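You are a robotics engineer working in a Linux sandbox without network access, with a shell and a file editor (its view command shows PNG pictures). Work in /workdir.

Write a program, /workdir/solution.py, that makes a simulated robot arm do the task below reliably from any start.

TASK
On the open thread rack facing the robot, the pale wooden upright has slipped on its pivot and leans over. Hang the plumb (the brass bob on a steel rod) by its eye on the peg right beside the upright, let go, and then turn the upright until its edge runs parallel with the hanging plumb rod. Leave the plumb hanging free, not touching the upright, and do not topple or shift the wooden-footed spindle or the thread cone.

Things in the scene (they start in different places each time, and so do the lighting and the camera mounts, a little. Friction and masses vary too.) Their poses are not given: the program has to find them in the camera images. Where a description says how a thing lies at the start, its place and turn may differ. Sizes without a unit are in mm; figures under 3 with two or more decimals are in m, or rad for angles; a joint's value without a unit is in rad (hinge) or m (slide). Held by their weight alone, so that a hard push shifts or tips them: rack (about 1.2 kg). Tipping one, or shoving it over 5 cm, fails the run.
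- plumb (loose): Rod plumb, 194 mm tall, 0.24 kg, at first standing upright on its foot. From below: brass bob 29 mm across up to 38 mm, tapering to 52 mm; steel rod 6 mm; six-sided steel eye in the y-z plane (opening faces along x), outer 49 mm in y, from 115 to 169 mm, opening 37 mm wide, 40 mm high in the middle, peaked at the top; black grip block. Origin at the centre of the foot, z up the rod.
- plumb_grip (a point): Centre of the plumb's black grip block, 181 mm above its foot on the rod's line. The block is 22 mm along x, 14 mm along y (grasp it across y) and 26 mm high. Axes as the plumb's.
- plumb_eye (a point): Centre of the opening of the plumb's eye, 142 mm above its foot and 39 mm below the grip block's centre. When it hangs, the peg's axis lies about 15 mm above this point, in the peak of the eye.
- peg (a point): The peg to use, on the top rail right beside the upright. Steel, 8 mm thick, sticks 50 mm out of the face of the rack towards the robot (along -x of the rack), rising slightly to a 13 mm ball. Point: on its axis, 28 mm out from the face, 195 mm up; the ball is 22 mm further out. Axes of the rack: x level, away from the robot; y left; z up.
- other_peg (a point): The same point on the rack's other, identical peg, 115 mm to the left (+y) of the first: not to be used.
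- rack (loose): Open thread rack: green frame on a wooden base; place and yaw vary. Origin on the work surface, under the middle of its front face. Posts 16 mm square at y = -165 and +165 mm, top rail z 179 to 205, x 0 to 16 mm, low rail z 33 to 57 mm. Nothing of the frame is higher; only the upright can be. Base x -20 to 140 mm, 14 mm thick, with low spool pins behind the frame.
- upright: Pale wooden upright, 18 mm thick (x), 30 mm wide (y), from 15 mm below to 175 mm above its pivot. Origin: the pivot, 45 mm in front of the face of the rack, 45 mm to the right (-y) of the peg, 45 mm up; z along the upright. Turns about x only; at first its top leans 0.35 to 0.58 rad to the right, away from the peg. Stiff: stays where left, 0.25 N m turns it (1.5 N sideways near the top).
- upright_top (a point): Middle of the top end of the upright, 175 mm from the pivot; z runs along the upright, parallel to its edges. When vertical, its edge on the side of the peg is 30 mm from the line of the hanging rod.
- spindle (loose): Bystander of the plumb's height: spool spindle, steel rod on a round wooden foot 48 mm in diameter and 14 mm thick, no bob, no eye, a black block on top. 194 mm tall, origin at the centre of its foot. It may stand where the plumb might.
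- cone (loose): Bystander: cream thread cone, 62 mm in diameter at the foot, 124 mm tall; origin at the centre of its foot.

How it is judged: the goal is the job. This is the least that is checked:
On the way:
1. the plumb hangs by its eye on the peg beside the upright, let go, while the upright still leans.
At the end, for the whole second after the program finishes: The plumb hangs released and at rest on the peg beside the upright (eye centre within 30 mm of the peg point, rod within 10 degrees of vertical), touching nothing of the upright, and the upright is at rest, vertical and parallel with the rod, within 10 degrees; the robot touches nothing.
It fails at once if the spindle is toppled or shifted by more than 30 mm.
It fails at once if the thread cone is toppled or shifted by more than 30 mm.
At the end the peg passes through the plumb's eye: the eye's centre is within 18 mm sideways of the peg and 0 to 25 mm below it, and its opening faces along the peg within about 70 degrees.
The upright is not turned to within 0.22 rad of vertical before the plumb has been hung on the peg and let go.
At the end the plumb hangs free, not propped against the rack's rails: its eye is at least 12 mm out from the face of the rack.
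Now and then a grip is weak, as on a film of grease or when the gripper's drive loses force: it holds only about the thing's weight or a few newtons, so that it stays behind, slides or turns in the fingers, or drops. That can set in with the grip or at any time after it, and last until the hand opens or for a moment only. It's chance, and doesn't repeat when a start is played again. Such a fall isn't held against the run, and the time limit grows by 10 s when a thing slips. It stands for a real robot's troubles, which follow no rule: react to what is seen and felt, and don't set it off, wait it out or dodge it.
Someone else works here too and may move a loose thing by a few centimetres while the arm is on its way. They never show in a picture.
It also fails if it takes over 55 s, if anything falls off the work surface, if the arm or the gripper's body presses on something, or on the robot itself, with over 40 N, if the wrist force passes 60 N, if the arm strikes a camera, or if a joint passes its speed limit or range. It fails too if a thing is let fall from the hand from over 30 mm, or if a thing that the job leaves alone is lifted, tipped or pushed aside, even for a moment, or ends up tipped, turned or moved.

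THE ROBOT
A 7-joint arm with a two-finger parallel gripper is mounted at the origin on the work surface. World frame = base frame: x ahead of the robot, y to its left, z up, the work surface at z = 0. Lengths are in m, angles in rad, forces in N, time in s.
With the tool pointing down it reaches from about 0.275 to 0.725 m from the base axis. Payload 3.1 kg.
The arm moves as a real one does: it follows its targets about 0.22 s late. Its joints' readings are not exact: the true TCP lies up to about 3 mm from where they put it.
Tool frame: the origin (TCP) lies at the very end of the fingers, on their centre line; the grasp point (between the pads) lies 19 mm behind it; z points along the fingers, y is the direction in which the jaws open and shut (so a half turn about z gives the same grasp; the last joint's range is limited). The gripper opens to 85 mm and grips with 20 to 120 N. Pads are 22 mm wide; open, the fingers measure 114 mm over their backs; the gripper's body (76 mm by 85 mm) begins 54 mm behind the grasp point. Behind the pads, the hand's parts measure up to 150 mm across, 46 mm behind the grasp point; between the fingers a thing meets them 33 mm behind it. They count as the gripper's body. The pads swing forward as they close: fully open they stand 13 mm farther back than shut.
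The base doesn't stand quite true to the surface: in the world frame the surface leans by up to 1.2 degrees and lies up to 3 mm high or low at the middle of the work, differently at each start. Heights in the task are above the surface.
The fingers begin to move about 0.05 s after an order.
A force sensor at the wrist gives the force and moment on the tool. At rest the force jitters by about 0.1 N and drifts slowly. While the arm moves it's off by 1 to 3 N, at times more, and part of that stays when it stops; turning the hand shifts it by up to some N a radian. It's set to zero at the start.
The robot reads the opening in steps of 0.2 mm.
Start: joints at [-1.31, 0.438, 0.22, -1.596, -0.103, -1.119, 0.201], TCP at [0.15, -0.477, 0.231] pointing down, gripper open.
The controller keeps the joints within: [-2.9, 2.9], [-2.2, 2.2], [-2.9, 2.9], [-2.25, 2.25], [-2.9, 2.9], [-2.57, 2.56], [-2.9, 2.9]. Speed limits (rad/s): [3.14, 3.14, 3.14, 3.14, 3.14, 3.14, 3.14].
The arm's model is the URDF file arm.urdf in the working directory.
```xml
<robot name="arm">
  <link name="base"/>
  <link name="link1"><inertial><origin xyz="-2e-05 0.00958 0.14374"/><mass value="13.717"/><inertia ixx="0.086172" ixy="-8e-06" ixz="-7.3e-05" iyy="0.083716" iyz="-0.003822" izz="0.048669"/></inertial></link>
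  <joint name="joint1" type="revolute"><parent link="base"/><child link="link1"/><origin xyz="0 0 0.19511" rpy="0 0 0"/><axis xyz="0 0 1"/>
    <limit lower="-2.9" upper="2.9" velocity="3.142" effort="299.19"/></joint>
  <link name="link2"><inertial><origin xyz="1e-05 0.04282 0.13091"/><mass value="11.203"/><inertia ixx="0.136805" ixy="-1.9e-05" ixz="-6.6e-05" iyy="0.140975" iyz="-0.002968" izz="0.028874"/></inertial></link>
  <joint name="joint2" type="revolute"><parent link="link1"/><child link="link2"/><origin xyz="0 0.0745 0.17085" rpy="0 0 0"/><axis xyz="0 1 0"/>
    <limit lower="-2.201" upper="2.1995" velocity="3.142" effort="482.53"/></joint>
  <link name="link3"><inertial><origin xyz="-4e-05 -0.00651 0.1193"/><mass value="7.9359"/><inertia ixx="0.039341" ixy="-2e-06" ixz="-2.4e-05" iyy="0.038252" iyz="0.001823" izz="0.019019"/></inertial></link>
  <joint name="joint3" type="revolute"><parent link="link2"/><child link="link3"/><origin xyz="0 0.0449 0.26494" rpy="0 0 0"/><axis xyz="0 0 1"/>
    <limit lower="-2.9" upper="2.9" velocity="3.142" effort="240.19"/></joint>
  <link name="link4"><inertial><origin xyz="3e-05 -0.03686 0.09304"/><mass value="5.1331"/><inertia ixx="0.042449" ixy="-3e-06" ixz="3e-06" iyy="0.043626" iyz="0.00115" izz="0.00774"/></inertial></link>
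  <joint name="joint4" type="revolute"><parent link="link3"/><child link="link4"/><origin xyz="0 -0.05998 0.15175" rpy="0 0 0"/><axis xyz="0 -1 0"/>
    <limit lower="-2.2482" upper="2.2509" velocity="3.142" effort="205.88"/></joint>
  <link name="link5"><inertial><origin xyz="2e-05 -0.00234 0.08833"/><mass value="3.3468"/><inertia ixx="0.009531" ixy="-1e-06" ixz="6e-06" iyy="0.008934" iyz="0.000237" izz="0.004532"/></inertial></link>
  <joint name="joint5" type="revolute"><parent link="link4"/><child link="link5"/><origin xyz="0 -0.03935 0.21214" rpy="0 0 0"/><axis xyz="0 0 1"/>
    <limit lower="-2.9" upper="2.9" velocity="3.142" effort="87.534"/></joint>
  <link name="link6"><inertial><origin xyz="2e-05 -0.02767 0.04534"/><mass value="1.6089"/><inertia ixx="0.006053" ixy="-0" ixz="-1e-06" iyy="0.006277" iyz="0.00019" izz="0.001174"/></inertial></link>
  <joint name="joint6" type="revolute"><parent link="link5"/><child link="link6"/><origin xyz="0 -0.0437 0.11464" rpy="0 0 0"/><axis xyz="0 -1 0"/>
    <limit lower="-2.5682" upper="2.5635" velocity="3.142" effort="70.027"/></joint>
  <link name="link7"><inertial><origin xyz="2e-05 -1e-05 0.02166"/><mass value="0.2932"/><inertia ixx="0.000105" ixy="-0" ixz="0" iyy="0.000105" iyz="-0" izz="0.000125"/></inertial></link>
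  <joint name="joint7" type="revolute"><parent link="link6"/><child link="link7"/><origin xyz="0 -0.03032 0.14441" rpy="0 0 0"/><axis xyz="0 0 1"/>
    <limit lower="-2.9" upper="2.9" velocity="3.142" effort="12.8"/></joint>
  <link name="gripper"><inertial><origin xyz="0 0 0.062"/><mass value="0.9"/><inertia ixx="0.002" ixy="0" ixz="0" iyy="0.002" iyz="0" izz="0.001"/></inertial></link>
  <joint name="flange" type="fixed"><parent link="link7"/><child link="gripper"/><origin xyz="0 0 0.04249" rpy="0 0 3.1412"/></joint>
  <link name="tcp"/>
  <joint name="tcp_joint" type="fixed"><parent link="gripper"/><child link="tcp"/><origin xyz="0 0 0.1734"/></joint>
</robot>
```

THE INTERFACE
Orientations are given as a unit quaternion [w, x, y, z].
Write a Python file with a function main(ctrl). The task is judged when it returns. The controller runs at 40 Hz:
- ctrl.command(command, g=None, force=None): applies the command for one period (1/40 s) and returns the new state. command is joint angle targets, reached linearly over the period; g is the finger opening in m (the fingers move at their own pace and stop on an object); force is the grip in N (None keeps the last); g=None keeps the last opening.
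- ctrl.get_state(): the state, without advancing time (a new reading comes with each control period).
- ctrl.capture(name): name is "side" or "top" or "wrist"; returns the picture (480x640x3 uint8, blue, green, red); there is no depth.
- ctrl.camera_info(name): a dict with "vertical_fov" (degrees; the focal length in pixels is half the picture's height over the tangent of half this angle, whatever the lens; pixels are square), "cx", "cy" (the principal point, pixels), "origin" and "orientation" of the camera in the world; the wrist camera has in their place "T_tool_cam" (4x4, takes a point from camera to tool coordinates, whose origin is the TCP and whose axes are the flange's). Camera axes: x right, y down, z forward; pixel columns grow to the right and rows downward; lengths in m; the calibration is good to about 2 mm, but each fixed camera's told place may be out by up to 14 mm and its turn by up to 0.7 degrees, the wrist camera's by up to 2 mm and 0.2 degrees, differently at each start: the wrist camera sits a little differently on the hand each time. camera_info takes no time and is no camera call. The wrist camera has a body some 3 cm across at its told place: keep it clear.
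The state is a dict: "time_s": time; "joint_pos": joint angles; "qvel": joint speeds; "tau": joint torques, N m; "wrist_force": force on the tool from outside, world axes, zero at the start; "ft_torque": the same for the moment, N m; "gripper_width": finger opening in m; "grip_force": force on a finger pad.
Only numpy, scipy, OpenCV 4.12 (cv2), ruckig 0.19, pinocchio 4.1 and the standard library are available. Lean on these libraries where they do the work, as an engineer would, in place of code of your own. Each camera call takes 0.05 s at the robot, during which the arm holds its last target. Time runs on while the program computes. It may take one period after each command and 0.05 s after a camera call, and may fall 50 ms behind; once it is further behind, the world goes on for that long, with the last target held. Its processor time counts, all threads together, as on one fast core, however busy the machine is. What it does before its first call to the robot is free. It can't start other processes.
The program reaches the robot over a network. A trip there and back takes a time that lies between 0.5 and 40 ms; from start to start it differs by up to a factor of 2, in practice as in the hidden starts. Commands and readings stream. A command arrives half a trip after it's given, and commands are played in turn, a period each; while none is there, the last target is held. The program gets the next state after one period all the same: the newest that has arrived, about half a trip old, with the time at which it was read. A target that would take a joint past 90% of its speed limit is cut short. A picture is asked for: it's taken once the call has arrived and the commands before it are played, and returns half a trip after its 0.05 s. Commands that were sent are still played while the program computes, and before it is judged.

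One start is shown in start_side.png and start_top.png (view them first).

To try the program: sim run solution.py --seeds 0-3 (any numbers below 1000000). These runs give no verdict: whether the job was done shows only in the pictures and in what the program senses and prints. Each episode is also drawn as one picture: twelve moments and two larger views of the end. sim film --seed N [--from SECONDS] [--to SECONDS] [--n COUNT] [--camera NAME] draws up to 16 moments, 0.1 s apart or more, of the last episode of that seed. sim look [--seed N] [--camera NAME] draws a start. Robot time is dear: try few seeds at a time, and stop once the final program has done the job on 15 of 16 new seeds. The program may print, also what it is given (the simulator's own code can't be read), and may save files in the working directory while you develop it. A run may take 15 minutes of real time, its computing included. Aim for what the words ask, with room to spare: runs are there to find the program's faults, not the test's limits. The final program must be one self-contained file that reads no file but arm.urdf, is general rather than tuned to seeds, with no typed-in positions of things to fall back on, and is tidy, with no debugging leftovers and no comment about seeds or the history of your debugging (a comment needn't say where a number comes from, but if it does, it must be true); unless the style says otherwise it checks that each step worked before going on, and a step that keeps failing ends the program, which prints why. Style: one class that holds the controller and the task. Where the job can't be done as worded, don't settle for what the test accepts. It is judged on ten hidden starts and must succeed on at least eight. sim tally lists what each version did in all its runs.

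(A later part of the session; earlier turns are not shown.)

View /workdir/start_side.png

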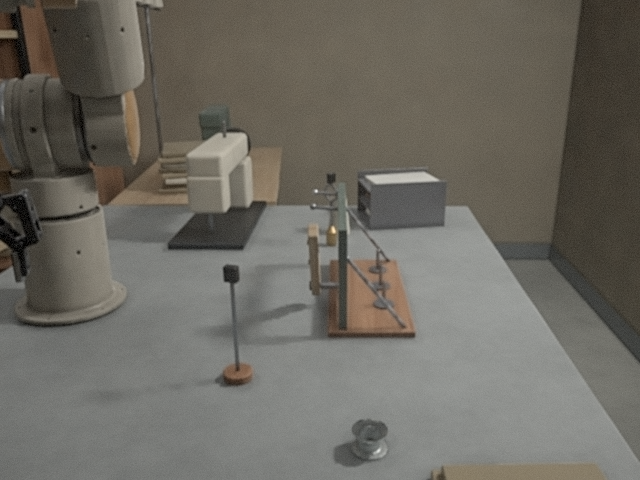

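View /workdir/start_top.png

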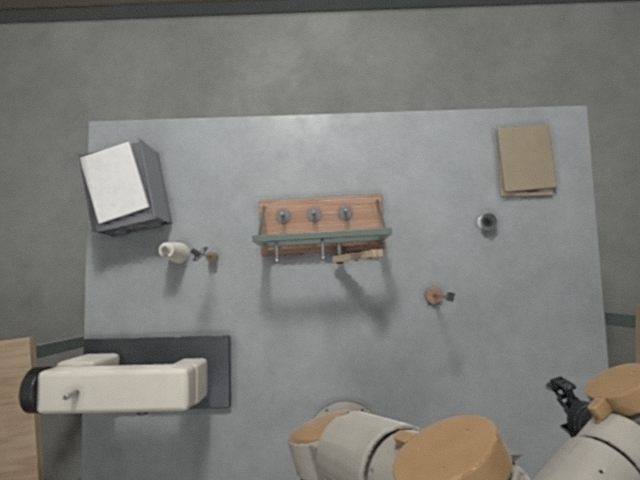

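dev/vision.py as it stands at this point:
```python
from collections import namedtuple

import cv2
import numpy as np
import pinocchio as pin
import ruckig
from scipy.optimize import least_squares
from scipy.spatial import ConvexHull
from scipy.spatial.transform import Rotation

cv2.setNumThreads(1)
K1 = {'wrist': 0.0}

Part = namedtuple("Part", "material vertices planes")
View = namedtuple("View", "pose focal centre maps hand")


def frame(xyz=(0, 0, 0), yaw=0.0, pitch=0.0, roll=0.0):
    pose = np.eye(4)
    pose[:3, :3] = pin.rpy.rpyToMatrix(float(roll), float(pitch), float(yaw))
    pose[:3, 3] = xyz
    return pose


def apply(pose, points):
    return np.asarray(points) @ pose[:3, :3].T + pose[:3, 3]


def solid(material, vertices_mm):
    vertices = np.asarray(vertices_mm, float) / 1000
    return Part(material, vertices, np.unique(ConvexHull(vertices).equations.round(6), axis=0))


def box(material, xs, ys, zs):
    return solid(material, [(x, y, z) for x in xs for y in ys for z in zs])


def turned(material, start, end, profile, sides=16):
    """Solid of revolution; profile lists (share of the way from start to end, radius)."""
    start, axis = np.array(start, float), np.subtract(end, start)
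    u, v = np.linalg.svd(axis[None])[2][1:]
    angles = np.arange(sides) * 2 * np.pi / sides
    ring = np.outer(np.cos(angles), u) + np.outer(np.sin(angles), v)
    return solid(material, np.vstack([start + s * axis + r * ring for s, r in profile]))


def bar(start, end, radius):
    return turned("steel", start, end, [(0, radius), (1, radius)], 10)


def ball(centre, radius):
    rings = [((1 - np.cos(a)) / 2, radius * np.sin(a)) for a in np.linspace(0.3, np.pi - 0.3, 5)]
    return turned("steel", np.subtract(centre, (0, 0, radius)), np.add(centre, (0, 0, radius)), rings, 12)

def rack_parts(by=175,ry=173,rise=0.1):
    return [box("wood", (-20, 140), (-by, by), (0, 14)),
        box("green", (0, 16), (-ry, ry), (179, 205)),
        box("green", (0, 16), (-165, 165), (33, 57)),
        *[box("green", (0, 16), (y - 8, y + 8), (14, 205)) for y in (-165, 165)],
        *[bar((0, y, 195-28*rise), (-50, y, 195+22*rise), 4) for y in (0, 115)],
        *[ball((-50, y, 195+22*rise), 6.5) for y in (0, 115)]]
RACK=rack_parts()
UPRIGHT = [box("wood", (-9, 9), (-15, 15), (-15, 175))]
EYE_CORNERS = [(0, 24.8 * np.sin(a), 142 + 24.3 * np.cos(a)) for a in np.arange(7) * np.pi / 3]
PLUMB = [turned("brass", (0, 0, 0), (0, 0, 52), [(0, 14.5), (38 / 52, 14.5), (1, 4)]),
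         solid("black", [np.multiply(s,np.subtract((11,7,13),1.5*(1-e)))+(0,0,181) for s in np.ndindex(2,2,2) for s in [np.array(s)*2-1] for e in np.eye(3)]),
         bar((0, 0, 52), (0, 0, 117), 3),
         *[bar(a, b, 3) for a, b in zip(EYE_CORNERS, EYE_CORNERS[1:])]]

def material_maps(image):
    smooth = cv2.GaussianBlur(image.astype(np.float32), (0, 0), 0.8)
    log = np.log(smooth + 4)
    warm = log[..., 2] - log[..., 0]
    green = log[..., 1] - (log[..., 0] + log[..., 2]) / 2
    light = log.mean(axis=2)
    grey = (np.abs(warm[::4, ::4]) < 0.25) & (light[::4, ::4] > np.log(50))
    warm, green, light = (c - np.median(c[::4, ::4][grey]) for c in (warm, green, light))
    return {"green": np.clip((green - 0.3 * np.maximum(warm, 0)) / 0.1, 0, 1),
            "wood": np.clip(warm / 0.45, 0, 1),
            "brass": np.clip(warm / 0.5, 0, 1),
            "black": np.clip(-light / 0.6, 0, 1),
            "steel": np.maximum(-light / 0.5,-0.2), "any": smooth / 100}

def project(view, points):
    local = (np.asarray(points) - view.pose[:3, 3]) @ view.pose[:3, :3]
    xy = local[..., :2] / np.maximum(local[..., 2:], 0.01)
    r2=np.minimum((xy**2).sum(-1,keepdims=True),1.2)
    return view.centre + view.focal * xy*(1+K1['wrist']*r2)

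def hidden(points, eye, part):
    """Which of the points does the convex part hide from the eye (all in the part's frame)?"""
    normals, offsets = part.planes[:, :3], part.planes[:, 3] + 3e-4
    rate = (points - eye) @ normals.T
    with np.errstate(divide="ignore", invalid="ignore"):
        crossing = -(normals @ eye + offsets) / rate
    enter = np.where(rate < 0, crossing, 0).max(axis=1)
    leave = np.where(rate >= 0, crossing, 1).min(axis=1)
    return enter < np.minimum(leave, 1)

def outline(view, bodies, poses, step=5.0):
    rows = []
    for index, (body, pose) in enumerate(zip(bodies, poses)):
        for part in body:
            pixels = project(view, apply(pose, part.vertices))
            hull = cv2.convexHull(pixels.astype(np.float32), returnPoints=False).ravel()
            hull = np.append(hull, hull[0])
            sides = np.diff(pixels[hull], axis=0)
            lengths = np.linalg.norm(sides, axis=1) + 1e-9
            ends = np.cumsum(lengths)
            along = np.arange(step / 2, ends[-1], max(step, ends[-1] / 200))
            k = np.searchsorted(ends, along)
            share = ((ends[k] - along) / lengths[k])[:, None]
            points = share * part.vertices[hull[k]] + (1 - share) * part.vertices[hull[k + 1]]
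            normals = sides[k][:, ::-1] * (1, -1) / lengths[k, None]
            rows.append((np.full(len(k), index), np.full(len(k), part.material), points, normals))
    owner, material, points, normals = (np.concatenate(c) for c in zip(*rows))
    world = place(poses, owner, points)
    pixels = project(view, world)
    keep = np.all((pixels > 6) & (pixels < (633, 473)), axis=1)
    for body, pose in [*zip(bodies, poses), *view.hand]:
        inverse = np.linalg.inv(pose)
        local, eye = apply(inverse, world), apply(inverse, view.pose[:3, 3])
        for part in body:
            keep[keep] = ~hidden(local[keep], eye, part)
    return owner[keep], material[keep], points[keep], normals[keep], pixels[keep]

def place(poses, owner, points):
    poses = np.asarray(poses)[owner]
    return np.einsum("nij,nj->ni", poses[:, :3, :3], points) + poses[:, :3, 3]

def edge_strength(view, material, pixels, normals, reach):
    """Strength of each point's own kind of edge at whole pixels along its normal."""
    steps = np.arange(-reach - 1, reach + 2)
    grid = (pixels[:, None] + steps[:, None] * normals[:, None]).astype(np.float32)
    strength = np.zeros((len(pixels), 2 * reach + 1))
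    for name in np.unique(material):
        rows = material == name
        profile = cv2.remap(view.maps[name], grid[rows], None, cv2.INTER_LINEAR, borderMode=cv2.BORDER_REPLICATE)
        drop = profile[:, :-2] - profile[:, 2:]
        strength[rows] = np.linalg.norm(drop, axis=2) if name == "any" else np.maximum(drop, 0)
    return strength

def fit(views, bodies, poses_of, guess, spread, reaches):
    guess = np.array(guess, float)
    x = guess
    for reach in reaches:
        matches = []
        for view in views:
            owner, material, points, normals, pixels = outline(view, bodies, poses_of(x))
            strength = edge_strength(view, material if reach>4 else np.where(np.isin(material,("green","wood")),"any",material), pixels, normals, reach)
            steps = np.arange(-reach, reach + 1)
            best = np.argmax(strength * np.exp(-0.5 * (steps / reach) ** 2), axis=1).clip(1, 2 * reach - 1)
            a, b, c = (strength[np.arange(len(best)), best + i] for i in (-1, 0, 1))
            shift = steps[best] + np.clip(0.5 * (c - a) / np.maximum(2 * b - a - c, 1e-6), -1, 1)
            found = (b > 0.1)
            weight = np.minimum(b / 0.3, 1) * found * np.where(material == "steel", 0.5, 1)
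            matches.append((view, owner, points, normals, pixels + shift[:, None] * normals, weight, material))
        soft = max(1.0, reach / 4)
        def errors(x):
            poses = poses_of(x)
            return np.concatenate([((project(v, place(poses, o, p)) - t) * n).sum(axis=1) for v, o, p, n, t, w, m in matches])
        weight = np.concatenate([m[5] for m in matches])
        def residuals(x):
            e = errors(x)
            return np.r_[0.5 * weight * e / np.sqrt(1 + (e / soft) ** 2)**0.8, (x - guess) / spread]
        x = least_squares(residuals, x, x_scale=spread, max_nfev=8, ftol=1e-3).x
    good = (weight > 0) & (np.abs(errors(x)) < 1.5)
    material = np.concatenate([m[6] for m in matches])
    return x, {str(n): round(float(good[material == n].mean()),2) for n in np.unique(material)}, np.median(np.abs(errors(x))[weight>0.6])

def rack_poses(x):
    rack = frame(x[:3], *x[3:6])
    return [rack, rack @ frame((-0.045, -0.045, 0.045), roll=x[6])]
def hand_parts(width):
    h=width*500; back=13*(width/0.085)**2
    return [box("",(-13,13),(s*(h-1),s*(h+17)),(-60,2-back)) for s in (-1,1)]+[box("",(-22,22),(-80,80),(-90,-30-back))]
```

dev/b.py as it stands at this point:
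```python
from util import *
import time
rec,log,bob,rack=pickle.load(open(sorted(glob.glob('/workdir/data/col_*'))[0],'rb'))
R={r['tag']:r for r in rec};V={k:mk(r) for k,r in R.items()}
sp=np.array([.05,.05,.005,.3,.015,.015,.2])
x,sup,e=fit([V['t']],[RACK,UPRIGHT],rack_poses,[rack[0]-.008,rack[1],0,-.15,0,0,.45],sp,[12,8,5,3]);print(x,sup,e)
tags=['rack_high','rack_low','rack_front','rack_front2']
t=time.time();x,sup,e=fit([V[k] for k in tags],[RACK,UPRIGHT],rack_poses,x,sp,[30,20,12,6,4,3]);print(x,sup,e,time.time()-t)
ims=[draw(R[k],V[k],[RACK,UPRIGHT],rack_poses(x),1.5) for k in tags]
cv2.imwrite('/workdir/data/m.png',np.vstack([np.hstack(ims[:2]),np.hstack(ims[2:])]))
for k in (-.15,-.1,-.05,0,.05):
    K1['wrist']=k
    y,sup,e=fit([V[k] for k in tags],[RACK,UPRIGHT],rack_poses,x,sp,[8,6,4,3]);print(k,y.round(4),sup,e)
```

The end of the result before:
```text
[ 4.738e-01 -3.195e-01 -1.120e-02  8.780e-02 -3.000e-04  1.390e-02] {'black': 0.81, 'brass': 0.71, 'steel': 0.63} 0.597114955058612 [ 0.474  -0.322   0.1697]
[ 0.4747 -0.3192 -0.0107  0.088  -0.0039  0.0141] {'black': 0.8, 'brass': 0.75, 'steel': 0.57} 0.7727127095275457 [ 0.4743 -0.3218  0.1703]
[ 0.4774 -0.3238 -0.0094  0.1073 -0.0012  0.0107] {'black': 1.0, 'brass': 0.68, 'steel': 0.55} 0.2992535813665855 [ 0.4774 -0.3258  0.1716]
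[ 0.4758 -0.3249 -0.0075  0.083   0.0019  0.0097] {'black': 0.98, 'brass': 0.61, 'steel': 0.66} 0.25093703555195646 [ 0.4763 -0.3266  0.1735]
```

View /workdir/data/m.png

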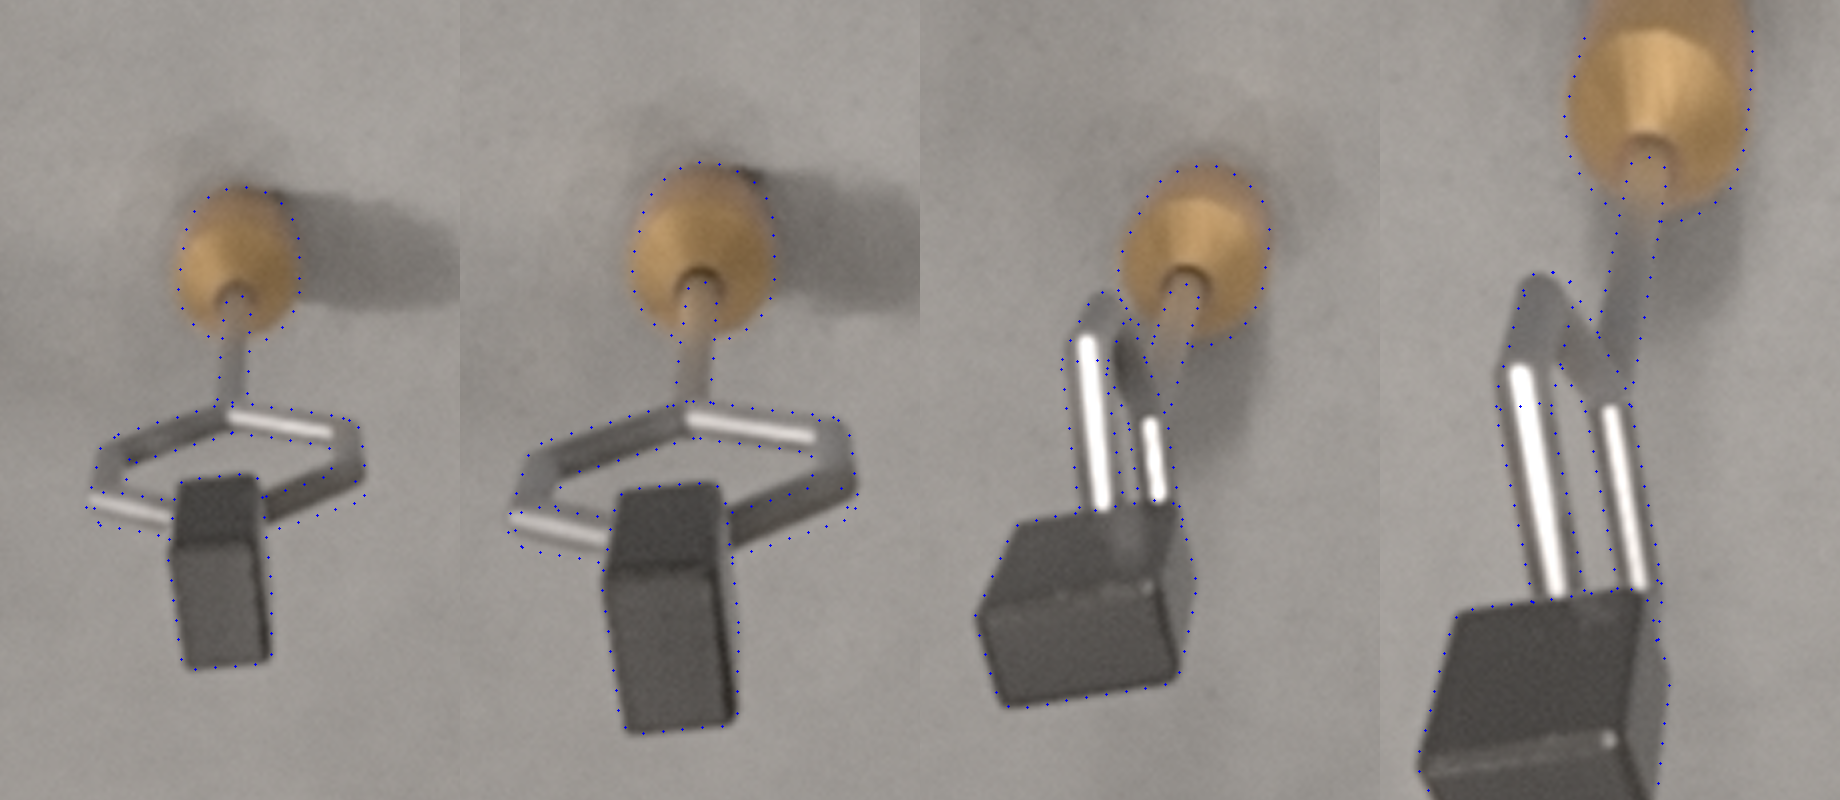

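```bash
cd /workdir; cat > solution.py <<'E'
"""Hang the plumb on the rack's peg, then turn the upright parallel to its rod.

The fixed cameras give rough places. Exact poses come from fitting the outlines of
models of the rack and the plumb to pictures from the wrist camera.
Models are written in mm; everything else is in m, rad, N and s.
"""
from collections import namedtuple
from itertools import product

import cv2
import numpy as np
import pinocchio as pin
import ruckig
from scipy.optimize import least_squares
from scipy.spatial import ConvexHull
from scipy.spatial.transform import Rotation

cv2.setNumThreads(1)

Part = namedtuple("Part", "material vertices planes")      # a convex solid
View = namedtuple("View", "pose focal centre maps tool width")
Pace = namedtuple("Pace", "speed accel turn force")        # force: change that stops the move

PERIOD = 1 / 40
FREE = Pace(0.45, 1.2, 2.0, 20.0)
CARRY = Pace(0.17, 0.45, 1.2, 9.0)
NEAR = Pace(0.08, 0.4, 0.8, 7.0)
CREEP = Pace(0.006, 0.1, 0.2, 1.3)

OPEN, AJAR = 0.085, 0.046
GRIP_FORCE = 60.0
PAD_HALF_WIDTH = 0.011
TRAVEL_HEIGHT = 0.30
CARRY_HEIGHT = 0.027

BOB_HEIGHT, EYE_HEIGHT, GRIP_HEIGHT = 0.022, 0.142, 0.181
TIP_HEIGHT = 0.174          # fingertips above the plumb's foot: on the block, clear of the eye
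BLOCK_WIDTH = 0.014
EYE_DROP = 0.015            # from the peg's axis to the centre of the hanging eye
PEG = np.array([-0.028, 0.0, 0.195])
PIVOT = np.array([-0.045, -0.045, 0.045])
UPRIGHT_LENGTH, UPRIGHT_HALF_WIDTH = 0.175, 0.015
PARALLEL = np.radians(1.5)


class Failure(Exception):
    """The job cannot go on."""


class Setback(Exception):
    """A step went wrong and may be tried again."""


# ---------------------------------------------------------------- geometry

def frame(xyz=(0, 0, 0), yaw=0.0, pitch=0.0, roll=0.0):
    pose = np.eye(4)
    pose[:3, :3] = pin.rpy.rpyToMatrix(float(roll), float(pitch), float(yaw))
    pose[:3, 3] = xyz
    return pose


def hand(xyz, yaw, pitch=0.0):
    """Tool pointing down; the camera is on the side that yaw points to."""
    return frame(xyz, yaw, pitch, np.pi)


def apply(pose, points):
    return np.asarray(points) @ pose[:3, :3].T + pose[:3, 3]


def relative(base, pose):
    return np.linalg.solve(base, pose)


def heading(vector):
    return np.arctan2(vector[1], vector[0])


def wrap(angle, period=2 * np.pi):
    return (angle + period / 2) % period - period / 2


def solid(material, vertices):
    vertices = np.asarray(vertices, float) / 1000
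    return Part(material, vertices, np.unique(ConvexHull(vertices).equations.round(6), axis=0))


def box(material, xs, ys, zs, bevel=0.0):
    centre, half = np.mean([xs, ys, zs], axis=1), np.ptp([xs, ys, zs], axis=1) / 2
    corners = [centre + np.multiply(signs, half - bevel * (1 - axis))
               for signs in product((-1, 1), repeat=3) for axis in np.eye(3)]
    return solid(material, np.unique(corners, axis=0))


def turned(material, start, end, profile, sides):
    """Solid of revolution; the profile lists (share of the way from start to end, radius)."""
    axis = np.subtract(end, start)
    u, v = np.linalg.svd(axis[None])[2][1:]
    angles = np.arange(sides) * 2 * np.pi / sides
    ring = np.outer(np.cos(angles), u) + np.outer(np.sin(angles), v)
    return solid(material, np.vstack([start + s * axis + r * ring for s, r in profile]))


def bar(start, end, radius):
    return turned("steel", start, end, [(0, radius), (1, radius)], 10)


def ball(centre, radius):
    rings = [((1 - np.cos(a)) / 2, radius * np.sin(a)) for a in np.linspace(0.3, np.pi - 0.3, 5)]
    up = np.array([0, 0, radius])
    return turned("steel", centre - up, centre + up, rings, 12)


RACK = [box("wood", (-20, 140), (-180, 180), (0, 14)),
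        box("green", (0, 16), (-173, 173), (179, 205)),
        box("green", (0, 16), (-165, 165), (33, 57)),
        *[box("green", (0, 16), (y - 8, y + 8), (14, 205)) for y in (-165, 165)],
        *[bar((0, y, 192), (-50, y, 197), 4) for y in (0, 115)],
        *[ball((-50, y, 197), 6.5) for y in (0, 115)]]
UPRIGHT = [box("wood", (-9, 9), (-15, 15), (-15, 175))]
EYE = [(0, 24.8 * np.sin(a), 142 + 24 * np.cos(a)) for a in np.arange(7) * np.pi / 3]
PLUMB = [turned("brass", (0, 0, 0), (0, 0, 52), [(0, 14.5), (38 / 52, 14.5), (1, 4)], 16),
         box("black", (-11, 11), (-7, 7), (168, 194), bevel=1.5),
         bar((0, 0, 52), (0, 0, 117), 3),
         *[bar(a, b, 3) for a, b in zip(EYE, EYE[1:])]]
FINGER = [box("hand", (-12, 12), (-8, 8), (-60, 1))]
LINKAGE = [box("hand", (-22, 22), (-80, 80), (-90, -35))]


def rack_poses(x):
    """Poses of rack and upright for x = place, yaw, pitch, roll and the upright's lean."""
    rack = frame(x[:3], *x[3:6])
    return [rack, rack @ frame(PIVOT, roll=x[6])]


def nudged(plumb, x, height):
    """The plumb shifted by x[:3] and turned by x[3:6] about a point on its rod."""
    return plumb @ frame(x[:3] + (0, 0, height), *x[3:6]) @ frame((0, 0, -height))


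# ---------------------------------------------------------------- pictures

def material_maps(image):
    """Likeness of each pixel to each material, from colour ratios that shadows leave alone."""
    smooth = cv2.GaussianBlur(image.astype(np.float32), (0, 0), 0.8)
    blue, green, red = cv2.split(cv2.log(smooth + 4))
    warm, verdant, light = red - blue, green - (red + blue) / 2, (red + green + blue) / 3
    table = (np.abs(warm[::4, ::4]) < 0.25) & (light[::4, ::4] > np.log(50))
    warm, verdant, light = (c - np.median(c[::4, ::4][table]) for c in (warm, verdant, light))
    return {"green": np.clip((verdant - 0.3 * np.maximum(warm, 0)) / 0.1, 0, 1),
            "wood": np.clip(warm / 0.45, 0, 1),
            "brass": np.clip(np.minimum(warm / 0.5, verdant / 0.04), 0, 1),
            "black": np.clip(-light / 0.6, 0, 1),
            "steel": np.maximum(-light / 0.5, -0.2),
            "colour": smooth / 100}


def project(view, points):
    local = (np.asarray(points) - view.pose[:3, 3]) @ view.pose[:3, :3]
    return view.centre + view.focal * local[..., :2] / np.maximum(local[..., 2:], 0.01)


def sample(image, pixels, border=cv2.BORDER_CONSTANT):
    return cv2.remap(image, pixels.astype(np.float32), None, cv2.INTER_LINEAR, borderMode=border)


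def blobs(view, material, level, table, height):
    """(place on the table, area in m^2, mean likeness) of each patch of a material."""
    likeness = view.maps[material]
    _, labels, stats, centres = cv2.connectedComponentsWithStats((likeness > level).astype(np.uint8))
    sums = np.bincount(labels.ravel(), likeness.ravel())
    camera = relative(table, view.pose)
    found = []
    for count, centre, total in zip(stats[1:, cv2.CC_STAT_AREA], centres[1:], sums[1:]):
        ray = camera[:3, :3] @ np.append((centre - view.centre) / view.focal, 1)
        depth = (height - camera[2, 3]) / ray[2]
        if count >= 6 and depth > 0:
            found.append(((camera[:3, 3] + depth * ray)[:2], count * (depth / view.focal) ** 2, total / count))
    return found


def hidden(points, eye, part):
    """Which of the points the part hides from the eye, all in the part's frame."""
    normals, offsets = part.planes[:, :3], part.planes[:, 3] + 3e-4
    rate = (points - eye) @ normals.T
    with np.errstate(divide="ignore", invalid="ignore"):
        crossing = -(normals @ eye + offsets) / rate
    enter = np.where(rate < 0, crossing, 0).max(axis=1)
    return enter < np.minimum(np.where(rate >= 0, crossing, 1).min(axis=1), 1)


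def hand_bodies(view):
    if view.tool is None:
        return []
    back = -0.013 * (view.width / OPEN) ** 2
    return [(LINKAGE, view.tool @ frame((0, 0, back))),
            *[(FINGER, view.tool @ frame((0, s * (view.width / 2 + 0.007), back))) for s in (-1, 1)]]


def placed(poses, owner, points):
    poses = np.asarray(poses)[owner]
    return np.einsum("nij,nj->ni", poses[:, :3, :3], points) + poses[:, :3, 3]


def outline(view, bodies, poses, others=()):
    """Visible points on the parts' silhouettes: body, material, point, outward normal, pixel."""
    rows = []
    for index, (body, pose) in enumerate(zip(bodies, poses)):
        for part in body:
            pixels = project(view, apply(pose, part.vertices))
            hull = cv2.convexHull(pixels.astype(np.float32), returnPoints=False).ravel()
            hull = np.append(hull, hull[0])
            sides = np.diff(pixels[hull], axis=0)
            lengths = np.linalg.norm(sides, axis=1) + 1e-9
            ends = np.cumsum(lengths)
            along = np.arange(0, ends[-1], max(5.0, ends[-1] / 200))
            k = np.searchsorted(ends, along)
            share = ((ends[k] - along) / lengths[k])[:, None]
            rows.append((np.full(len(k), index), np.full(len(k), part.material),
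                         share * part.vertices[hull[k]] + (1 - share) * part.vertices[hull[k + 1]],
                         sides[k][:, ::-1] * (1, -1) / lengths[k, None]))
    owner, material, points, normals = (np.concatenate(column) for column in zip(*rows))
    world = placed(poses, owner, points)
    pixels = project(view, world)
    keep = np.all((pixels > 6) & (pixels < (633, 473)), axis=1)
    for body, pose in [*zip(bodies, poses), *others, *hand_bodies(view)]:
        inverse = np.linalg.inv(pose)
        local, eye = apply(inverse, world), apply(inverse, view.pose[:3, 3])
        for part in body:
            keep[keep] = ~hidden(local[keep], eye, part)
    return owner[keep], material[keep], points[keep], normals[keep], pixels[keep]


def find_edges(view, material, pixels, normals, reach):
    """Offset along each normal, and strength, of the best edge of that material within reach."""
    if reach <= 4:      # close in, plain contrast places the rack's edges best
        material = np.where(np.isin(material, ("green", "wood")), "colour", material)
    steps = np.arange(-reach - 1, reach + 2)
    grid = pixels[:, None] + steps[:, None] * normals[:, None]
    steps = steps[1:-1]
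    strength = np.zeros((len(pixels), len(steps)))
    for name in np.unique(material):
        profile = sample(view.maps[name], grid[material == name], cv2.BORDER_REPLICATE)
        drop = profile[:, :-2] - profile[:, 2:]
        strength[material == name] = np.linalg.norm(drop, axis=2) if name == "colour" else np.maximum(drop, 0)
    best = np.argmax(strength * np.exp(-0.5 * (steps / reach) ** 2), axis=1).clip(1, len(steps) - 2)
    before, peak, after = (strength[np.arange(len(best)), best + i] for i in (-1, 0, 1))
    vertex = 0.5 * (after - before) / np.maximum(2 * peak - before - after, 1e-6)
    return steps[best] + vertex.clip(-1, 1), peak


def fit(views, bodies, poses_of, guess, spread, reach, others=()):
    """Adjust the parameters until the bodies' outlines lie on the pictures' edges.

    spread says how far each parameter may be expected from the guess, and reach how many
    pixels off the outlines may start. Returns the parameters and, for each material, the
    share of its outline that lies on an edge.
    """
    guess, spread = np.array(guess, float), np.array(spread, float)
    x = guess
    for reach in [r for r in (36, 24, 16, 12, 8, 6, 5, 3, 3) if r <= reach]:
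        matches, weights, materials = [], [], []
        for view in views:
            owner, material, points, normals, pixels = outline(view, bodies, poses_of(x), others)
            offset, strength = find_edges(view, material, pixels, normals, reach)
            matches.append((view, owner, points, normals, pixels + offset[:, None] * normals))
            weights.append(np.minimum(strength / 0.3, 1) * (strength > 0.08) * np.where(material == "steel", 0.6, 1))
            materials.append(material)
        weight, material = np.concatenate(weights), np.concatenate(materials)

        def errors(x):
            poses = poses_of(x)
            return np.concatenate([((project(view, placed(poses, owner, points)) - edges) * normals).sum(axis=1)
                                   for view, owner, points, normals, edges in matches])

        def residuals(x):
            error = errors(x)
            softened = error / (1 + (error / max(1.0, reach / 4)) ** 2) ** 0.4
            return np.append(0.5 * weight * softened, (x - guess) / spread)

        x = least_squares(residuals, x, x_scale=spread, max_nfev=8, ftol=1e-3).x
    on_edge = (weight > 0) & (np.abs(errors(x)) < 2)
    return x, {name: on_edge[material == name].sum() / max(np.sum(material == name), 8)
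               for name in ("green", "wood", "brass", "black", "steel")}


def plumb_quality(support):
    return (support["brass"] + support["black"] + support["steel"]) / 3


def scan_for_rack(view, table, xs, ys, yaws):
    """The place and yaw on the table, among those given, that best explain the rack's colours."""
    along = np.linspace(-0.165, 0.165, 12)
    probes = [("green", 2, [(0.008, y, 0.2) for y in along]),
              ("wood", 1, [(x, y, 0.014) for x in (-0.012, 0.13) for y in along]),
              ("wood", 1, [(x, y, 0.014) for x in (-0.012, 0.06, 0.12) for y in (-0.17, 0.17)]),
              ("wood", -1, [(x, y, 0.014) for x in (-0.012, 0.06, 0.12) for y in (-0.192, 0.192)])]
    places = np.array([(x, y, 0) for x in xs for y in ys])
    scores = [sum(weight * sample(view.maps[name], project(
        view, apply(table, places[:, None] + apply(frame(yaw=yaw), points)))).mean(axis=1)
        for name, weight, points in probes) for yaw in yaws]
    k, n = np.unravel_index(np.argmax(scores), np.shape(scores))
    return table @ frame(places[n], yaws[k])


def angles_of(pose):
    return pin.rpy.matrixToRpy(pose[:3, :3].copy())[::-1]


# ---------------------------------------------------------------- the task

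class PlumbTask:
    """Holds the controller and does the job."""

    def __init__(self, ctrl):
        self.ctrl = ctrl
        self.model = pin.buildModelFromUrdf("arm.urdf")
        self.data = self.model.createData()
        self.tcp = self.model.getFrameId("tcp")
        self.state = ctrl.get_state()
        self.joints = np.array(self.state["joint_pos"])    # the last target
        self.forces = [np.array(self.state["wrist_force"])]
        self.opening, self.grip = OPEN, GRIP_FORCE
        self.holding = False
        self.table = np.eye(4)      # the work surface, with the world's x and y
        self.rack, self.lean = None, 0.465
        self.bystanders = []        # places on the table

    # ---- the arm

    def forward(self, joints):
        pin.framesForwardKinematics(self.model, self.data, np.asarray(joints))
        return self.data.oMf[self.tcp].homogeneous.copy()

    def inverse(self, pose, elbow, joints):
        """Joints near those given that reach the pose with the third joint at elbow."""
        for _ in range(20):
            now = self.forward(joints)
            error = np.r_[pose[:3, 3] - now[:3, 3], pin.log3(pose[:3, :3] @ now[:3, :3].T), elbow - joints[2]]
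            if np.abs(error).max() < 1e-5:
                if np.all(np.abs(joints) < self.model.upperPositionLimit - 0.03):
                    return joints
                break
            jacobian = pin.computeFrameJacobian(self.model, self.data, joints, self.tcp, pin.LOCAL_WORLD_ALIGNED)
            joints = joints + np.linalg.solve(np.vstack([jacobian, np.eye(7)[2]]), error).clip(-0.3, 0.3)
        raise Setback(f"{pose[:3, 3].round(3)} is out of the arm's reach")

    @staticmethod
    def coordinates(pose, elbow=0.0):
        """Place, yaw, pitch, roll and elbow, with the yaw unwrapped as the last joint needs it."""
        yaw, pitch, roll = angles_of(pose @ frame(roll=-np.pi))
        outward = heading(pose[:3, 3])
        return np.r_[pose[:3, 3], outward + wrap(yaw - outward), pitch, roll, elbow]

    def plan(self, joints, goal, pace):
        """Joint targets, one for each period, for a straight move of the tool."""
        request = ruckig.InputParameter(7)
        request.current_position = self.coordinates(self.forward(joints), joints[2])
        request.target_position = self.coordinates(goal)
        request.max_velocity = [pace.speed] * 3 + [pace.turn] * 4
        request.max_acceleration = [pace.accel] * 3 + [2.5 * pace.turn] * 4
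        request.max_jerk = [8 * a for a in request.max_acceleration]
        request.synchronization = ruckig.Synchronization.Phase
        motion = ruckig.Trajectory(7)
        ruckig.Ruckig(7).calculate(request, motion)
        path = [joints]
        for t in np.linspace(0, motion.duration, int(motion.duration / PERIOD) + 2)[1:]:
            c = motion.at_time(t)[0]
            path.append(self.inverse(frame(c[:3], *c[3:6]) @ frame(roll=np.pi), c[6], path[-1]))
        haste = np.abs(np.diff(path, axis=0) / (PERIOD * self.model.velocityLimit)).max() / 0.75
        if haste > 3:
            raise Setback("the move passes a singular pose of the arm")
        ticks = np.linspace(0, len(path) - 1, int(np.ceil((len(path) - 1) * max(haste, 1))) + 1)[1:]
        return np.column_stack([np.interp(ticks, np.arange(len(path)), q) for q in np.transpose(path)])

    def step(self, joints=None):
        if joints is not None:
            self.joints = joints
        self.state = self.ctrl.command(self.joints, self.opening, self.grip)
        self.forces = self.forces[-7:] + [np.array(self.state["wrist_force"])]
        if self.holding and self.state["gripper_width"] < BLOCK_WIDTH / 2:
            self.holding = False
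            raise Setback("the plumb slipped out of the fingers")

    def wait(self, seconds):
        for _ in range(round(seconds / PERIOD)):
            self.step()

    def tool(self):
        return self.forward(self.state["joint_pos"])

    def settle(self, tolerance=0.001):
        """Wait until the tool has caught up with its target."""
        goal = self.forward(self.joints)
        for _ in range(48):
            self.step()
            error = relative(goal, self.tool())
            if np.linalg.norm(error[:3, 3]) + 0.2 * np.linalg.norm(pin.log3(error[:3, :3])) < tolerance:
                return

    def advance(self, goal, pace):
        """Move straight for the goal. Returns False, having stopped, if the hand meets something."""
        path = self.plan(self.joints, goal, pace)
        rest = np.mean(self.forces, axis=0)
        for joints in path:
            self.step(joints)
            if np.linalg.norm(np.mean(self.forces[-3:], axis=0) - rest) > pace.force:
                self.step(np.array(self.state["joint_pos"]))
                return False
        return True

    def move(self, goal, pace):
        if not self.advance(goal, pace):
            raise Setback("the hand met something on its way")

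    def shifted(self, rise):
        """The present target, raised along the surface's normal."""
        return frame(rise * self.table[:3, 2]) @ self.forward(self.joints)

    def rise_to(self, height, pace=FREE):
        rise = height - relative(self.table, self.forward(self.joints))[2, 3]
        if rise > 0.002:
            self.move(self.shifted(rise), pace)

    def touch_down(self, depth):
        """Creep downward until the load is borne. Returns whether it was, within that depth."""
        self.settle()
        self.wait(0.15)
        return not self.advance(self.shifted(-depth), CREEP)

    def set_fingers(self, opening, force=GRIP_FORCE):
        """Order an opening and wait until the fingers stand still."""
        self.opening, self.grip = opening, force
        widths = []
        while len(widths) < 8 or (np.ptp(widths[-4:]) > 0.0003 and len(widths) < 60):
            self.step()
            widths.append(self.state["gripper_width"])
        return widths[-1]

    # ---- seeing

    def look(self, camera="wrist"):
        if camera == "wrist":
            self.settle(0.002)
        maps = material_maps(self.ctrl.capture(camera))
        self.state = self.ctrl.get_state()
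        info = self.ctrl.camera_info(camera)
        if camera == "wrist":
            tool = self.tool()
            pose = tool @ info["T_tool_cam"]
        else:
            tool, pose = None, frame(info["origin"])
            pose[:3, :3] = Rotation.from_quat(info["orientation"], scalar_first=True).as_matrix()
        focal = 240 / np.tan(np.radians(info["vertical_fov"]) / 2)
        return View(pose, focal, np.array([info["cx"], info["cy"]]), maps, tool, self.state["gripper_width"])

    def rack_bodies(self):
        return [(RACK, self.rack), (UPRIGHT, self.rack @ frame(PIVOT, roll=self.lean))]

    def fit_rack(self, views, reach, tilt, others=()):
        """Bring the rack's pose and the upright's lean up to date. Returns whether they fit."""
        guess = np.r_[self.rack[:3, 3], angles_of(self.rack), self.lean]
        spread = [0.03, 0.03, tilt / 3, 0.1, tilt, tilt, 0.2]
        x, support = fit(views, [RACK, UPRIGHT], rack_poses, guess, spread, reach, others)
        if min(support["green"], support["wood"]) < 0.5:
            return False
        self.rack, self.lean = rack_poses(x)[0], x[6]
        return True

    def track_rack(self, view, tilt=0.002, others=(), reach=12):
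        """Fit the rack where it was last seen; if it is not there, search around that place."""
        if self.fit_rack([view], reach, tilt, others):
            return
        last, offsets = relative(self.table, self.rack), np.arange(-0.07, 0.071, 0.005)
        self.rack = scan_for_rack(view, self.table, last[0, 3] + offsets, last[1, 3] + offsets,
                                  heading(last[:, 0]) + np.linspace(-0.24, 0.24, 13))
        if not self.fit_rack([view], 36, tilt, others):
            self.rack = self.table @ last
            raise Setback("the rack does not match the wrist camera's picture")

    def bob_places(self, view):
        """Places on the table where the view shows something like the bob, likeliest first."""
        to_rack = relative(self.rack, self.table)
        spots = [(likeness * min(area, 5e-4), place)
                 for place, area, likeness in blobs(view, "brass", 0.3, self.table, BOB_HEIGHT)
                 if 5e-5 < area < 2.5e-3 and 0.18 < np.linalg.norm(place) < 0.8 and place[0] > 0.1
                 and np.any(np.abs(apply(to_rack, [*place, 0])[:2] - (0.06, 0)) > (0.08, 0.18))]
        return [place for _, place in sorted(spots, key=lambda spot: -spot[0])]

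    def fit_plumb(self, view, guess, spread, reach, height=GRIP_HEIGHT):
        x, support = fit([view], [PLUMB], lambda x: [nudged(guess, x, height)], np.zeros(6), spread, reach,
                         self.rack_bodies())
        return nudged(guess, x, height), support

    def match_plumb(self, view, place):
        """The pose of the plumb whose bob is at that place, or None if it is not the plumb."""
        standing = [self.table @ frame((*place, 0), yaw) for yaw in np.arange(12) * np.pi / 12]
        for guesses, spread in ((standing, [0.01, 0.01, 0.002, 0.3, 0.004, 0.004]),):
            scores = []
            for guess in guesses:
                _, material, _, normals, pixels = outline(view, [PLUMB[1:]], [guess])
                scores.append(np.minimum(find_edges(view, material, pixels, normals, 5)[1], 0.4).sum()
                              / max(len(pixels), 40))
            for k in np.argsort(scores)[::-1][:2]:
                plumb, support = self.fit_plumb(view, guesses[k], spread, 12, BOB_HEIGHT)
                if plumb_quality(support) > 0.55 and support["steel"] > 0.3:
                    return plumb
        return None

    def plumb_in_view(self, view):
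        for place in self.bob_places(view)[:3]:
            plumb = self.match_plumb(view, place)
            if plumb is not None:
                return plumb
        return None

    def plumb_in_hand(self, view, expected):
        """The plumb's pose in the tool frame. Raises a setback unless it is as expected."""
        plumb, support = self.fit_plumb(view, view.tool @ expected, [0.004, 0.002, 0.002, 0.02, 0.05, 0.01], 12)
        marks = [(0, 0, EYE_HEIGHT), (0, 0, BOB_HEIGHT)]
        moved = np.linalg.norm(project(view, apply(plumb, marks) ) - project(view, apply(view.tool @ expected, marks)), axis=1)
        return relative(view.tool, plumb), moved.max(), support

    # ---- the steps of the job

    def front_pose(self):
        """A hand pose whose camera faces the upright and the peg from the robot's side."""
        side = np.sign(wrap(heading(self.rack[:3, 3]) - heading(self.rack[:, 0]))) or 1.0
        return self.rack @ hand((-0.085, -0.02 + 0.03 * side, 0.29), side * 2.65, 0.2), side

    def survey(self):
        """Find the rack, the surface and the bystanders. Returns where the plumb may be."""
        top, side = self.look("top"), self.look("side")
        self.rack = scan_for_rack(top, self.table, np.arange(0.35, 0.8, 0.01), np.arange(-0.3, 0.3, 0.01),
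                                  np.linspace(-0.6, 0.6, 17))
        if not self.fit_rack([top], 8, 0.003):
            raise Setback("the top camera does not show the rack")
        places = self.bob_places(top)[:2] + self.bob_places(side)[:2]
        self.rise_to(0.27)
        self.move(self.rack @ hand((-0.045, 0, 0.36), 0), FREE)
        above = self.look()
        self.track_rack(above, 0.015, reach=36)
        self.move(self.front_pose()[0], FREE)
        if not self.fit_rack([above, self.look()], 12, 0.015):
            raise Setback("two views of the rack disagree")
        normal = self.rack[:3, 2]
        self.table = self.rack @ frame(yaw=-heading(self.rack[:, 0]))
        self.table[:3, 3] = normal * (normal @ self.rack[:3, 3])
        self.bystanders = [place for place, area, _ in blobs(top, "wood", 0.15, self.table, 0.03)
                           if 1.3e-3 < area < 8e-3]
        return places

    def find_plumb(self, places):
        """Look at the likely places, then on either side of the rack, until the plumb is seen."""
        beside = apply(relative(self.table, self.rack), [(-0.12, y, 0) for y in (-0.25, 0, 0.25)])[:, :2]
        for place in [*places, *beside]:
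            self.opening = OPEN
            self.rise_to(0.27)
            self.move(self.table @ hand((*place, TRAVEL_HEIGHT), heading(place)), FREE)
            plumb = self.plumb_in_view(self.look())
            if plumb is not None:
                return plumb
        raise Failure("the plumb is nowhere to be seen")

    def facing_rack(self, plumb):
        """Of the plumb's two equivalent poses, the one whose x axis is nearer the rack's."""
        return plumb if plumb[:3, 0] @ self.rack[:3, 0] > 0 else plumb @ frame(yaw=np.pi)

    def pick(self, plumb):
        """Grasp the standing plumb by its block and lift it. Returns its pose in the tool frame."""
        grasp = hand((0, 0, TIP_HEIGHT), 0)
        self.opening = AJAR
        for _ in range(3):
            plumb = self.facing_rack(plumb)
            self.move(frame(0.04 * self.table[:3, 2]) @ plumb @ grasp, FREE)
            view = self.look()
            seen, support = self.fit_plumb(view, plumb, [0.01, 0.01, 0.002, 0.2, 0.004, 0.004], 12)
            if plumb_quality(support) > 0.55:
                break
            plumb = self.plumb_in_view(view)
            if plumb is None:
                raise Setback("the plumb is no longer under the hand")
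        else:
            raise Setback("the plumb cannot be made out from close by")
        block = apply(relative(self.table, seen), (0, 0, GRIP_HEIGHT))
        plumb = self.table @ frame(block - (0, 0, GRIP_HEIGHT), heading(relative(self.table, seen)[:, 0]))
        self.move(frame(0.025 * self.table[:3, 2]) @ plumb @ grasp, NEAR)
        self.move(plumb @ grasp, NEAR)
        self.settle()
        self.close_on_block(GRIP_FORCE)
        held, moved, support = self.plumb_in_hand(self.look(), np.linalg.inv(grasp))
        self.move(self.shifted(CARRY_HEIGHT), NEAR)
        return self.check_hold(self.look(), held)

    def close_on_block(self, force):
        width = self.set_fingers(0.0, force)
        if abs(width - BLOCK_WIDTH) > 0.003:
            raise Setback(f"the fingers closed to {1000 * width:.0f} mm, not on the block")
        self.holding = True

    def check_hold(self, view, held):
        now, moved, support = self.plumb_in_hand(view, held)
        if moved > 4 or support["steel"] < 0.25:
            raise Setback("the plumb slid in the fingers")
        return now

    def obstacles(self):
        """Discs (x, y, radius) on the table that cover the rack and the bystanders."""
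        edge = [(x, y, 0) for x in (-0.04, 0.0, 0.06, 0.12) for y in np.linspace(-0.16, 0.16, 12)]
        rack = apply(relative(self.table, self.rack), edge)
        return np.array([(x, y, 0.022) for x, y, _ in rack] + [(x, y, 0.035) for x, y in self.bystanders])

    def detour(self, start, goal):
        """The via point of the shortest way across the table that keeps clear of things."""
        vias = np.array(list(product(np.arange(0.1, 0.7, 0.025), np.arange(-0.45, 0.46, 0.025))))
        vias = np.vstack([(start + goal) / 2, vias[np.linalg.norm(vias, axis=1) > 0.33]])
        share = np.linspace(0, 1, 12)[:, None, None]
        ways = np.concatenate([start + share * (vias - start), vias + share * (goal - vias)])
        discs = self.obstacles()
        gaps = (np.hypot(ways[..., :1] - discs[:, 0], ways[..., 1:] - discs[:, 1]) - discs[:, 2]).min(axis=2)
        steps = np.linalg.norm(np.diff(ways, axis=0), axis=2)
        return vias[np.argmin((steps * (1 + (np.maximum(0.075 - gaps[1:], 0) / 0.015) ** 2)).sum(axis=0))]

    def hang(self, held):
        """Carry the plumb to the peg, thread its eye, lower it and let go."""
        def at(x, foot_height):
            return self.rack @ frame((x, 0, foot_height)) @ np.linalg.inv(held)

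        start, goal = (relative(self.table, pose) for pose in (self.forward(self.joints), at(-0.1, CARRY_HEIGHT)))
        via = goal.copy()
        via[:2, 3] = self.detour(start[:2, 3], goal[:2, 3])
        via[:3, :3] = start[:3, :3]
        self.move(self.table @ via, CARRY)
        self.move(self.table @ goal, CARRY)
        view = self.look()
        held = self.check_hold(view, held)
        self.track_rack(view, others=[(PLUMB, view.tool @ held)])
        threading = PEG[2] - EYE_HEIGHT
        self.move(at(-0.075, threading), NEAR)
        view = self.look()
        held = self.check_hold(view, held)
        self.track_rack(view, others=[(PLUMB, view.tool @ held)], reach=6)
        self.move(at(PEG[0], threading), NEAR)
        self.move(at(PEG[0], threading - EYE_DROP + 0.005), NEAR)
        if not self.touch_down(0.014):
            raise Setback("the peg did not take the plumb's weight")
        self.release()

    def release(self):
        self.holding = False
        self.settle()
        for opening in np.linspace(self.state["gripper_width"], BLOCK_WIDTH + 0.004, 12):
            self.opening = opening
            self.step()
        self.set_fingers(0.036)
        self.move(self.shifted(0.045), CARRY)

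    def inspect(self):
        """Look at the rack from the front. Returns the hanging plumb in the rack's frame, or None."""
        self.opening = OPEN
        self.rise_to(0.26)
        self.move(self.front_pose()[0], FREE)
        view = self.look()
        rest = frame(PEG - (0, 0, EYE_DROP + EYE_HEIGHT))
        self.track_rack(view, others=[(PLUMB, self.rack @ rest)])
        plumb, support = self.fit_plumb(view, self.rack @ rest, [0.01, 0.002, 0.002, 0.2, 0.02, 0.05], 16,
                                        EYE_HEIGHT + EYE_DROP)
        return relative(self.rack, plumb) if plumb_quality(support) > 0.45 else None

    def push_upright(self, target):
        """Turn the upright to that lean, with the side of the shut fingers on its top corner."""
        side = self.front_pose()[1]

        def at(lean, gap=0.0, lift=0.0):
            corner = apply(frame(PIVOT, roll=lean), (0, -UPRIGHT_HALF_WIDTH, UPRIGHT_LENGTH))
            return self.rack @ hand(corner + (0, -PAD_HALF_WIDTH - gap, lift - 0.01), side * np.pi / 2)

        self.opening = 0.0
        self.move(at(self.lean, 0.012, 0.055), FREE)
        self.move(at(self.lean, 0.012), CARRY)
        for lean in np.linspace(self.lean, target, 4)[1:]:
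            self.move(at(lean), NEAR)
            self.lean = lean
        self.settle()
        self.move(at(target, 0.01), NEAR)
        self.move(at(target, 0.015, 0.05), CARRY)

    def run(self):
        places = self.survey()
        self.hang(self.pick(self.find_plumb(places)))
        for _ in range(3):
            plumb = self.inspect()
            if plumb is None:
                raise Failure("the plumb does not hang on the peg")
            rod = np.arctan2(-plumb[1, 2], plumb[2, 2])
            print(f"The upright is {np.degrees(self.lean - rod):.1f} degrees off the rod.")
            if abs(self.lean - rod) < PARALLEL:
                return
            self.push_upright(rod)


def main(ctrl):
    try:
        PlumbTask(ctrl).run()
    except (Failure, Setback) as reason:
        print(f"Giving up: {reason}.")
E
cat > dev/wrap.py <<'E'

# ======== development wrapper
import pickle, time as _time, traceback
_rec=[];_log=[];_fits=[];_ctrl=[None]
class _Proxy:
    def __init__(s,c): s.c=c
    def command(s,q,g=None,force=None):
        st=s.c.command(q,g,force);_log.append((np.array(q),g,st));return st
    def get_state(s): return s.c.get_state()
    def camera_info(s,n): return s.c.camera_info(n)
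    def capture(s,n):
        im=s.c.capture(n);st=s.c.get_state()
        _rec.append(dict(name=n,im=im,info=s.c.camera_info(n),q=st['joint_pos'],w=st['gripper_width'],t=st['time_s'],pts=[]));return im
_fit=fit
def fit(views,bodies,poses_of,guess,spread,reach,others=()):
    t=_time.process_time();x,s=_fit(views,bodies,poses_of,guess,spread,reach,others)
    _rec[-1]['pts'].append((views[-1],bodies,poses_of(x),others))
    _fits.append('  t%.1f #%d %s %s %s %.2fs'%(_rec[-1]['t'],len(_rec)-1,'rack ' if len(bodies)>1 else 'plumb',' '.join('%.4f'%v for v in x),' '.join('%s%.2f'%(k[:2],v) for k,v in s.items() if v),_time.process_time()-t))
    if VERBOSE: print(_fits[-1])
    return x,s
VERBOSE=True
_main=main
def main(ctrl):
    try: _main(_Proxy(ctrl))
    except Exception: traceback.print_exc()
    print('end',ctrl.get_state()['time_s'])
    for r in _rec: r['pts']=[outline(v,b,p,o)[4] for v,b,p,o in r['pts']]
    f='/workdir/data/run_%d.pkl'%(int(_time.time()*1000)%10**8);pickle.dump((_rec,_log,_fits),open(f,'wb'));print(f)
E
cat > dev/go.sh <<'E'
#!/bin/bash
# usage: go.sh seeds [extra.py]
cd /workdir; cat solution.py dev/wrap.py $2 > dev/run.py; sim run dev/run.py --seeds $1
E
chmod +x dev/go.sh
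cat > dev/show.py <<'E'
import cv2,numpy as np,pickle,sys
rec=pickle.load(open(sys.argv[1],'rb'))[0]
idx=[int(a) for a in sys.argv[2:]] or range(len(rec))
ims=[];s=1 if len(idx)>4 else 1.5
for i in idx:
    r=rec[i];im=cv2.resize(r['im'],None,fx=s,fy=s)
    for p,c in zip(r['pts'][::-1],[(255,0,0),(0,0,255),(0,255,0)]):
        for u,v in ((p+.5)*s-.5).round().astype(int): im[v,u:u+2]=c;im[v+1,u]=c
    cv2.putText(im,'%d t=%.1f'%(i,r['t']),(5,20),0,.6,(0,255,255),2);ims.append(im)
n=3 if len(idx)>4 else 2
while len(ims)%n: ims.append(ims[0]*0)
cv2.imwrite('/workdir/data/m.png',np.vstack([np.hstack(ims[i:i+n]) for i in range(0,len(ims),n)]))
E
dev/go.sh 0-1
```

```text
seed 0: ran (32.08 s, 1.18 s of it while the program computed)
  peaks (forces smoothed over 0.04 s; joint_speed as a share of its limit): {'wrist_N': 5.55, 'joint_speed': 0.58}
  printed:
      t0.1 #1 rack  0.6448 0.0109 0.0001 -0.1585 -0.0009 -0.0001 0.4304 gr0.80 wo0.77 st0.09 0.04s
      t3.0 #2 rack  0.6261 0.0172 0.0037 -0.1346 0.0790 0.0182 0.3300 gr0.47 wo0.45 st0.72 0.06s
      t3.0 #2 rack  0.6279 0.0163 0.0035 -0.1366 0.0225 0.0131 0.4388 gr0.93 wo0.63 st0.93 0.08s
      t5.5 #3 rack  0.6286 0.0147 0.0052 -0.1364 0.0190 0.0066 0.4508 gr0.80 wo0.71 st0.59 0.07s
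      t8.0 #4 plumb -0.0006 -0.0012 -0.0005 0.0950 0.0002 0.0007 br0.55 bl0.52 st0.82 0.05s
      t9.4 #5 plumb -0.0004 -0.0009 -0.0015 -0.0782 0.0003 0.0006 br0.50 bl0.72 st0.63 0.03s
      t11.4 #6 plumb -0.0008 0.0002 -0.0006 0.0014 0.0001 0.0006 br0.53 bl0.88 st0.76 0.04s
      t12.3 #7 plumb -0.0003 0.0001 -0.0006 0.0010 0.0033 0.0008 br0.47 bl0.88 st0.76 0.03s
      t14.8 #8 plumb -0.0003 -0.0001 -0.0007 0.0005 -0.0008 0.0029 br0.42 bl0.88 st0.78 0.04s
      t14.8 #8 rack  0.6312 0.0139 0.0050 -0.1401 0.0171 0.0075 0.4206 gr0.91 wo0.66 st0.79 0.07s
      t16.0 #9 plumb -0.0003 -0.0002 -0.0005 0.0000 -0.0002 0.0058 br0.44 bl0.88 st0.73 0.03s
      t16.0 #9 rack  0.6291 0.0141 0.0044 -0.1378 0.0156 0.0079 0.4380 gr0.88 wo0.40 st0.89 0.03s
      t16.0 #9 rack  0.6287 0.0139 0.0046 -0.1374 0.0177 0.0067 0.4407 gr0.87 wo0.51 st0.89 0.08s
      t23.2 #10 rack  0.6304 0.0121 0.0031 -0.1377 0.0161 0.0061 0.4628 gr0.84 wo0.67 st0.71 0.06s
      t23.2 #10 plumb -0.0006 0.0006 -0.0008 -0.0344 -0.0184 -0.0135 br0.65 bl0.69 st0.26 0.04s
    The upright is 27.3 degrees off the rod.
      t30.6 #11 rack  0.6319 0.0145 0.0020 -0.1471 0.0138 0.0060 0.0018 gr0.84 wo0.79 st0.70 0.09s
      t30.6 #11 plumb -0.0008 0.0001 -0.0006 -0.0079 -0.0121 -0.0071 br0.65 bl0.72 st0.30 0.04s
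    The upright is 0.5 degrees off the rod.
    end 30.7
    /workdir/data/run_18186392.pkl
seed 1: ran (10.62 s, 0.39 s of it while the program computed)
  peaks (forces smoothed over 0.04 s; joint_speed as a share of its limit): {'wrist_N': 2.03, 'joint_speed': 0.69}
  printed:
      t0.1 #1 rack  0.6431 0.0914 -0.0000 0.1301 0.0007 -0.0001 0.4072 gr0.85 wo0.72 st0.05 0.04s
      t3.1 #2 rack  0.6462 0.0759 -0.0019 0.1429 0.0279 0.0048 0.3985 gr0.68 wo0.71 st0.93 0.08s
      t5.6 #3 rack  0.6466 0.0744 0.0020 0.1392 0.0304 0.0105 0.4234 gr0.69 wo0.61 st0.35 0.10s
      t7.8 #4 plumb -0.0013 0.0001 -0.0004 0.1015 0.0005 -0.0002 br0.29 bl0.92 st0.59 0.02s
      t9.2 #5 plumb -0.0024 -0.0001 -0.0017 -0.0174 0.0004 0.0002 br0.26 bl0.77 st0.62 0.03s
      t9.2 #5 plumb -0.0004 0.0001 -0.0016 0.0817 0.0002 0.0002 br0.22 bl0.74 st0.60 0.04s
      t9.2 #5 plumb -0.0002 0.0002 -0.0018 -0.1656 0.0003 0.0003 br0.22 bl0.74 st0.65 0.04s
    Giving up: the plumb is no longer under the hand.
    end 9.3
    /workdir/data/run_18170202.pkl
seed 0 drawn, picture: /workdir/pics/film_7_0.png
seed 1 drawn, picture: /workdir/pics/film_7_1.png
2 run
```

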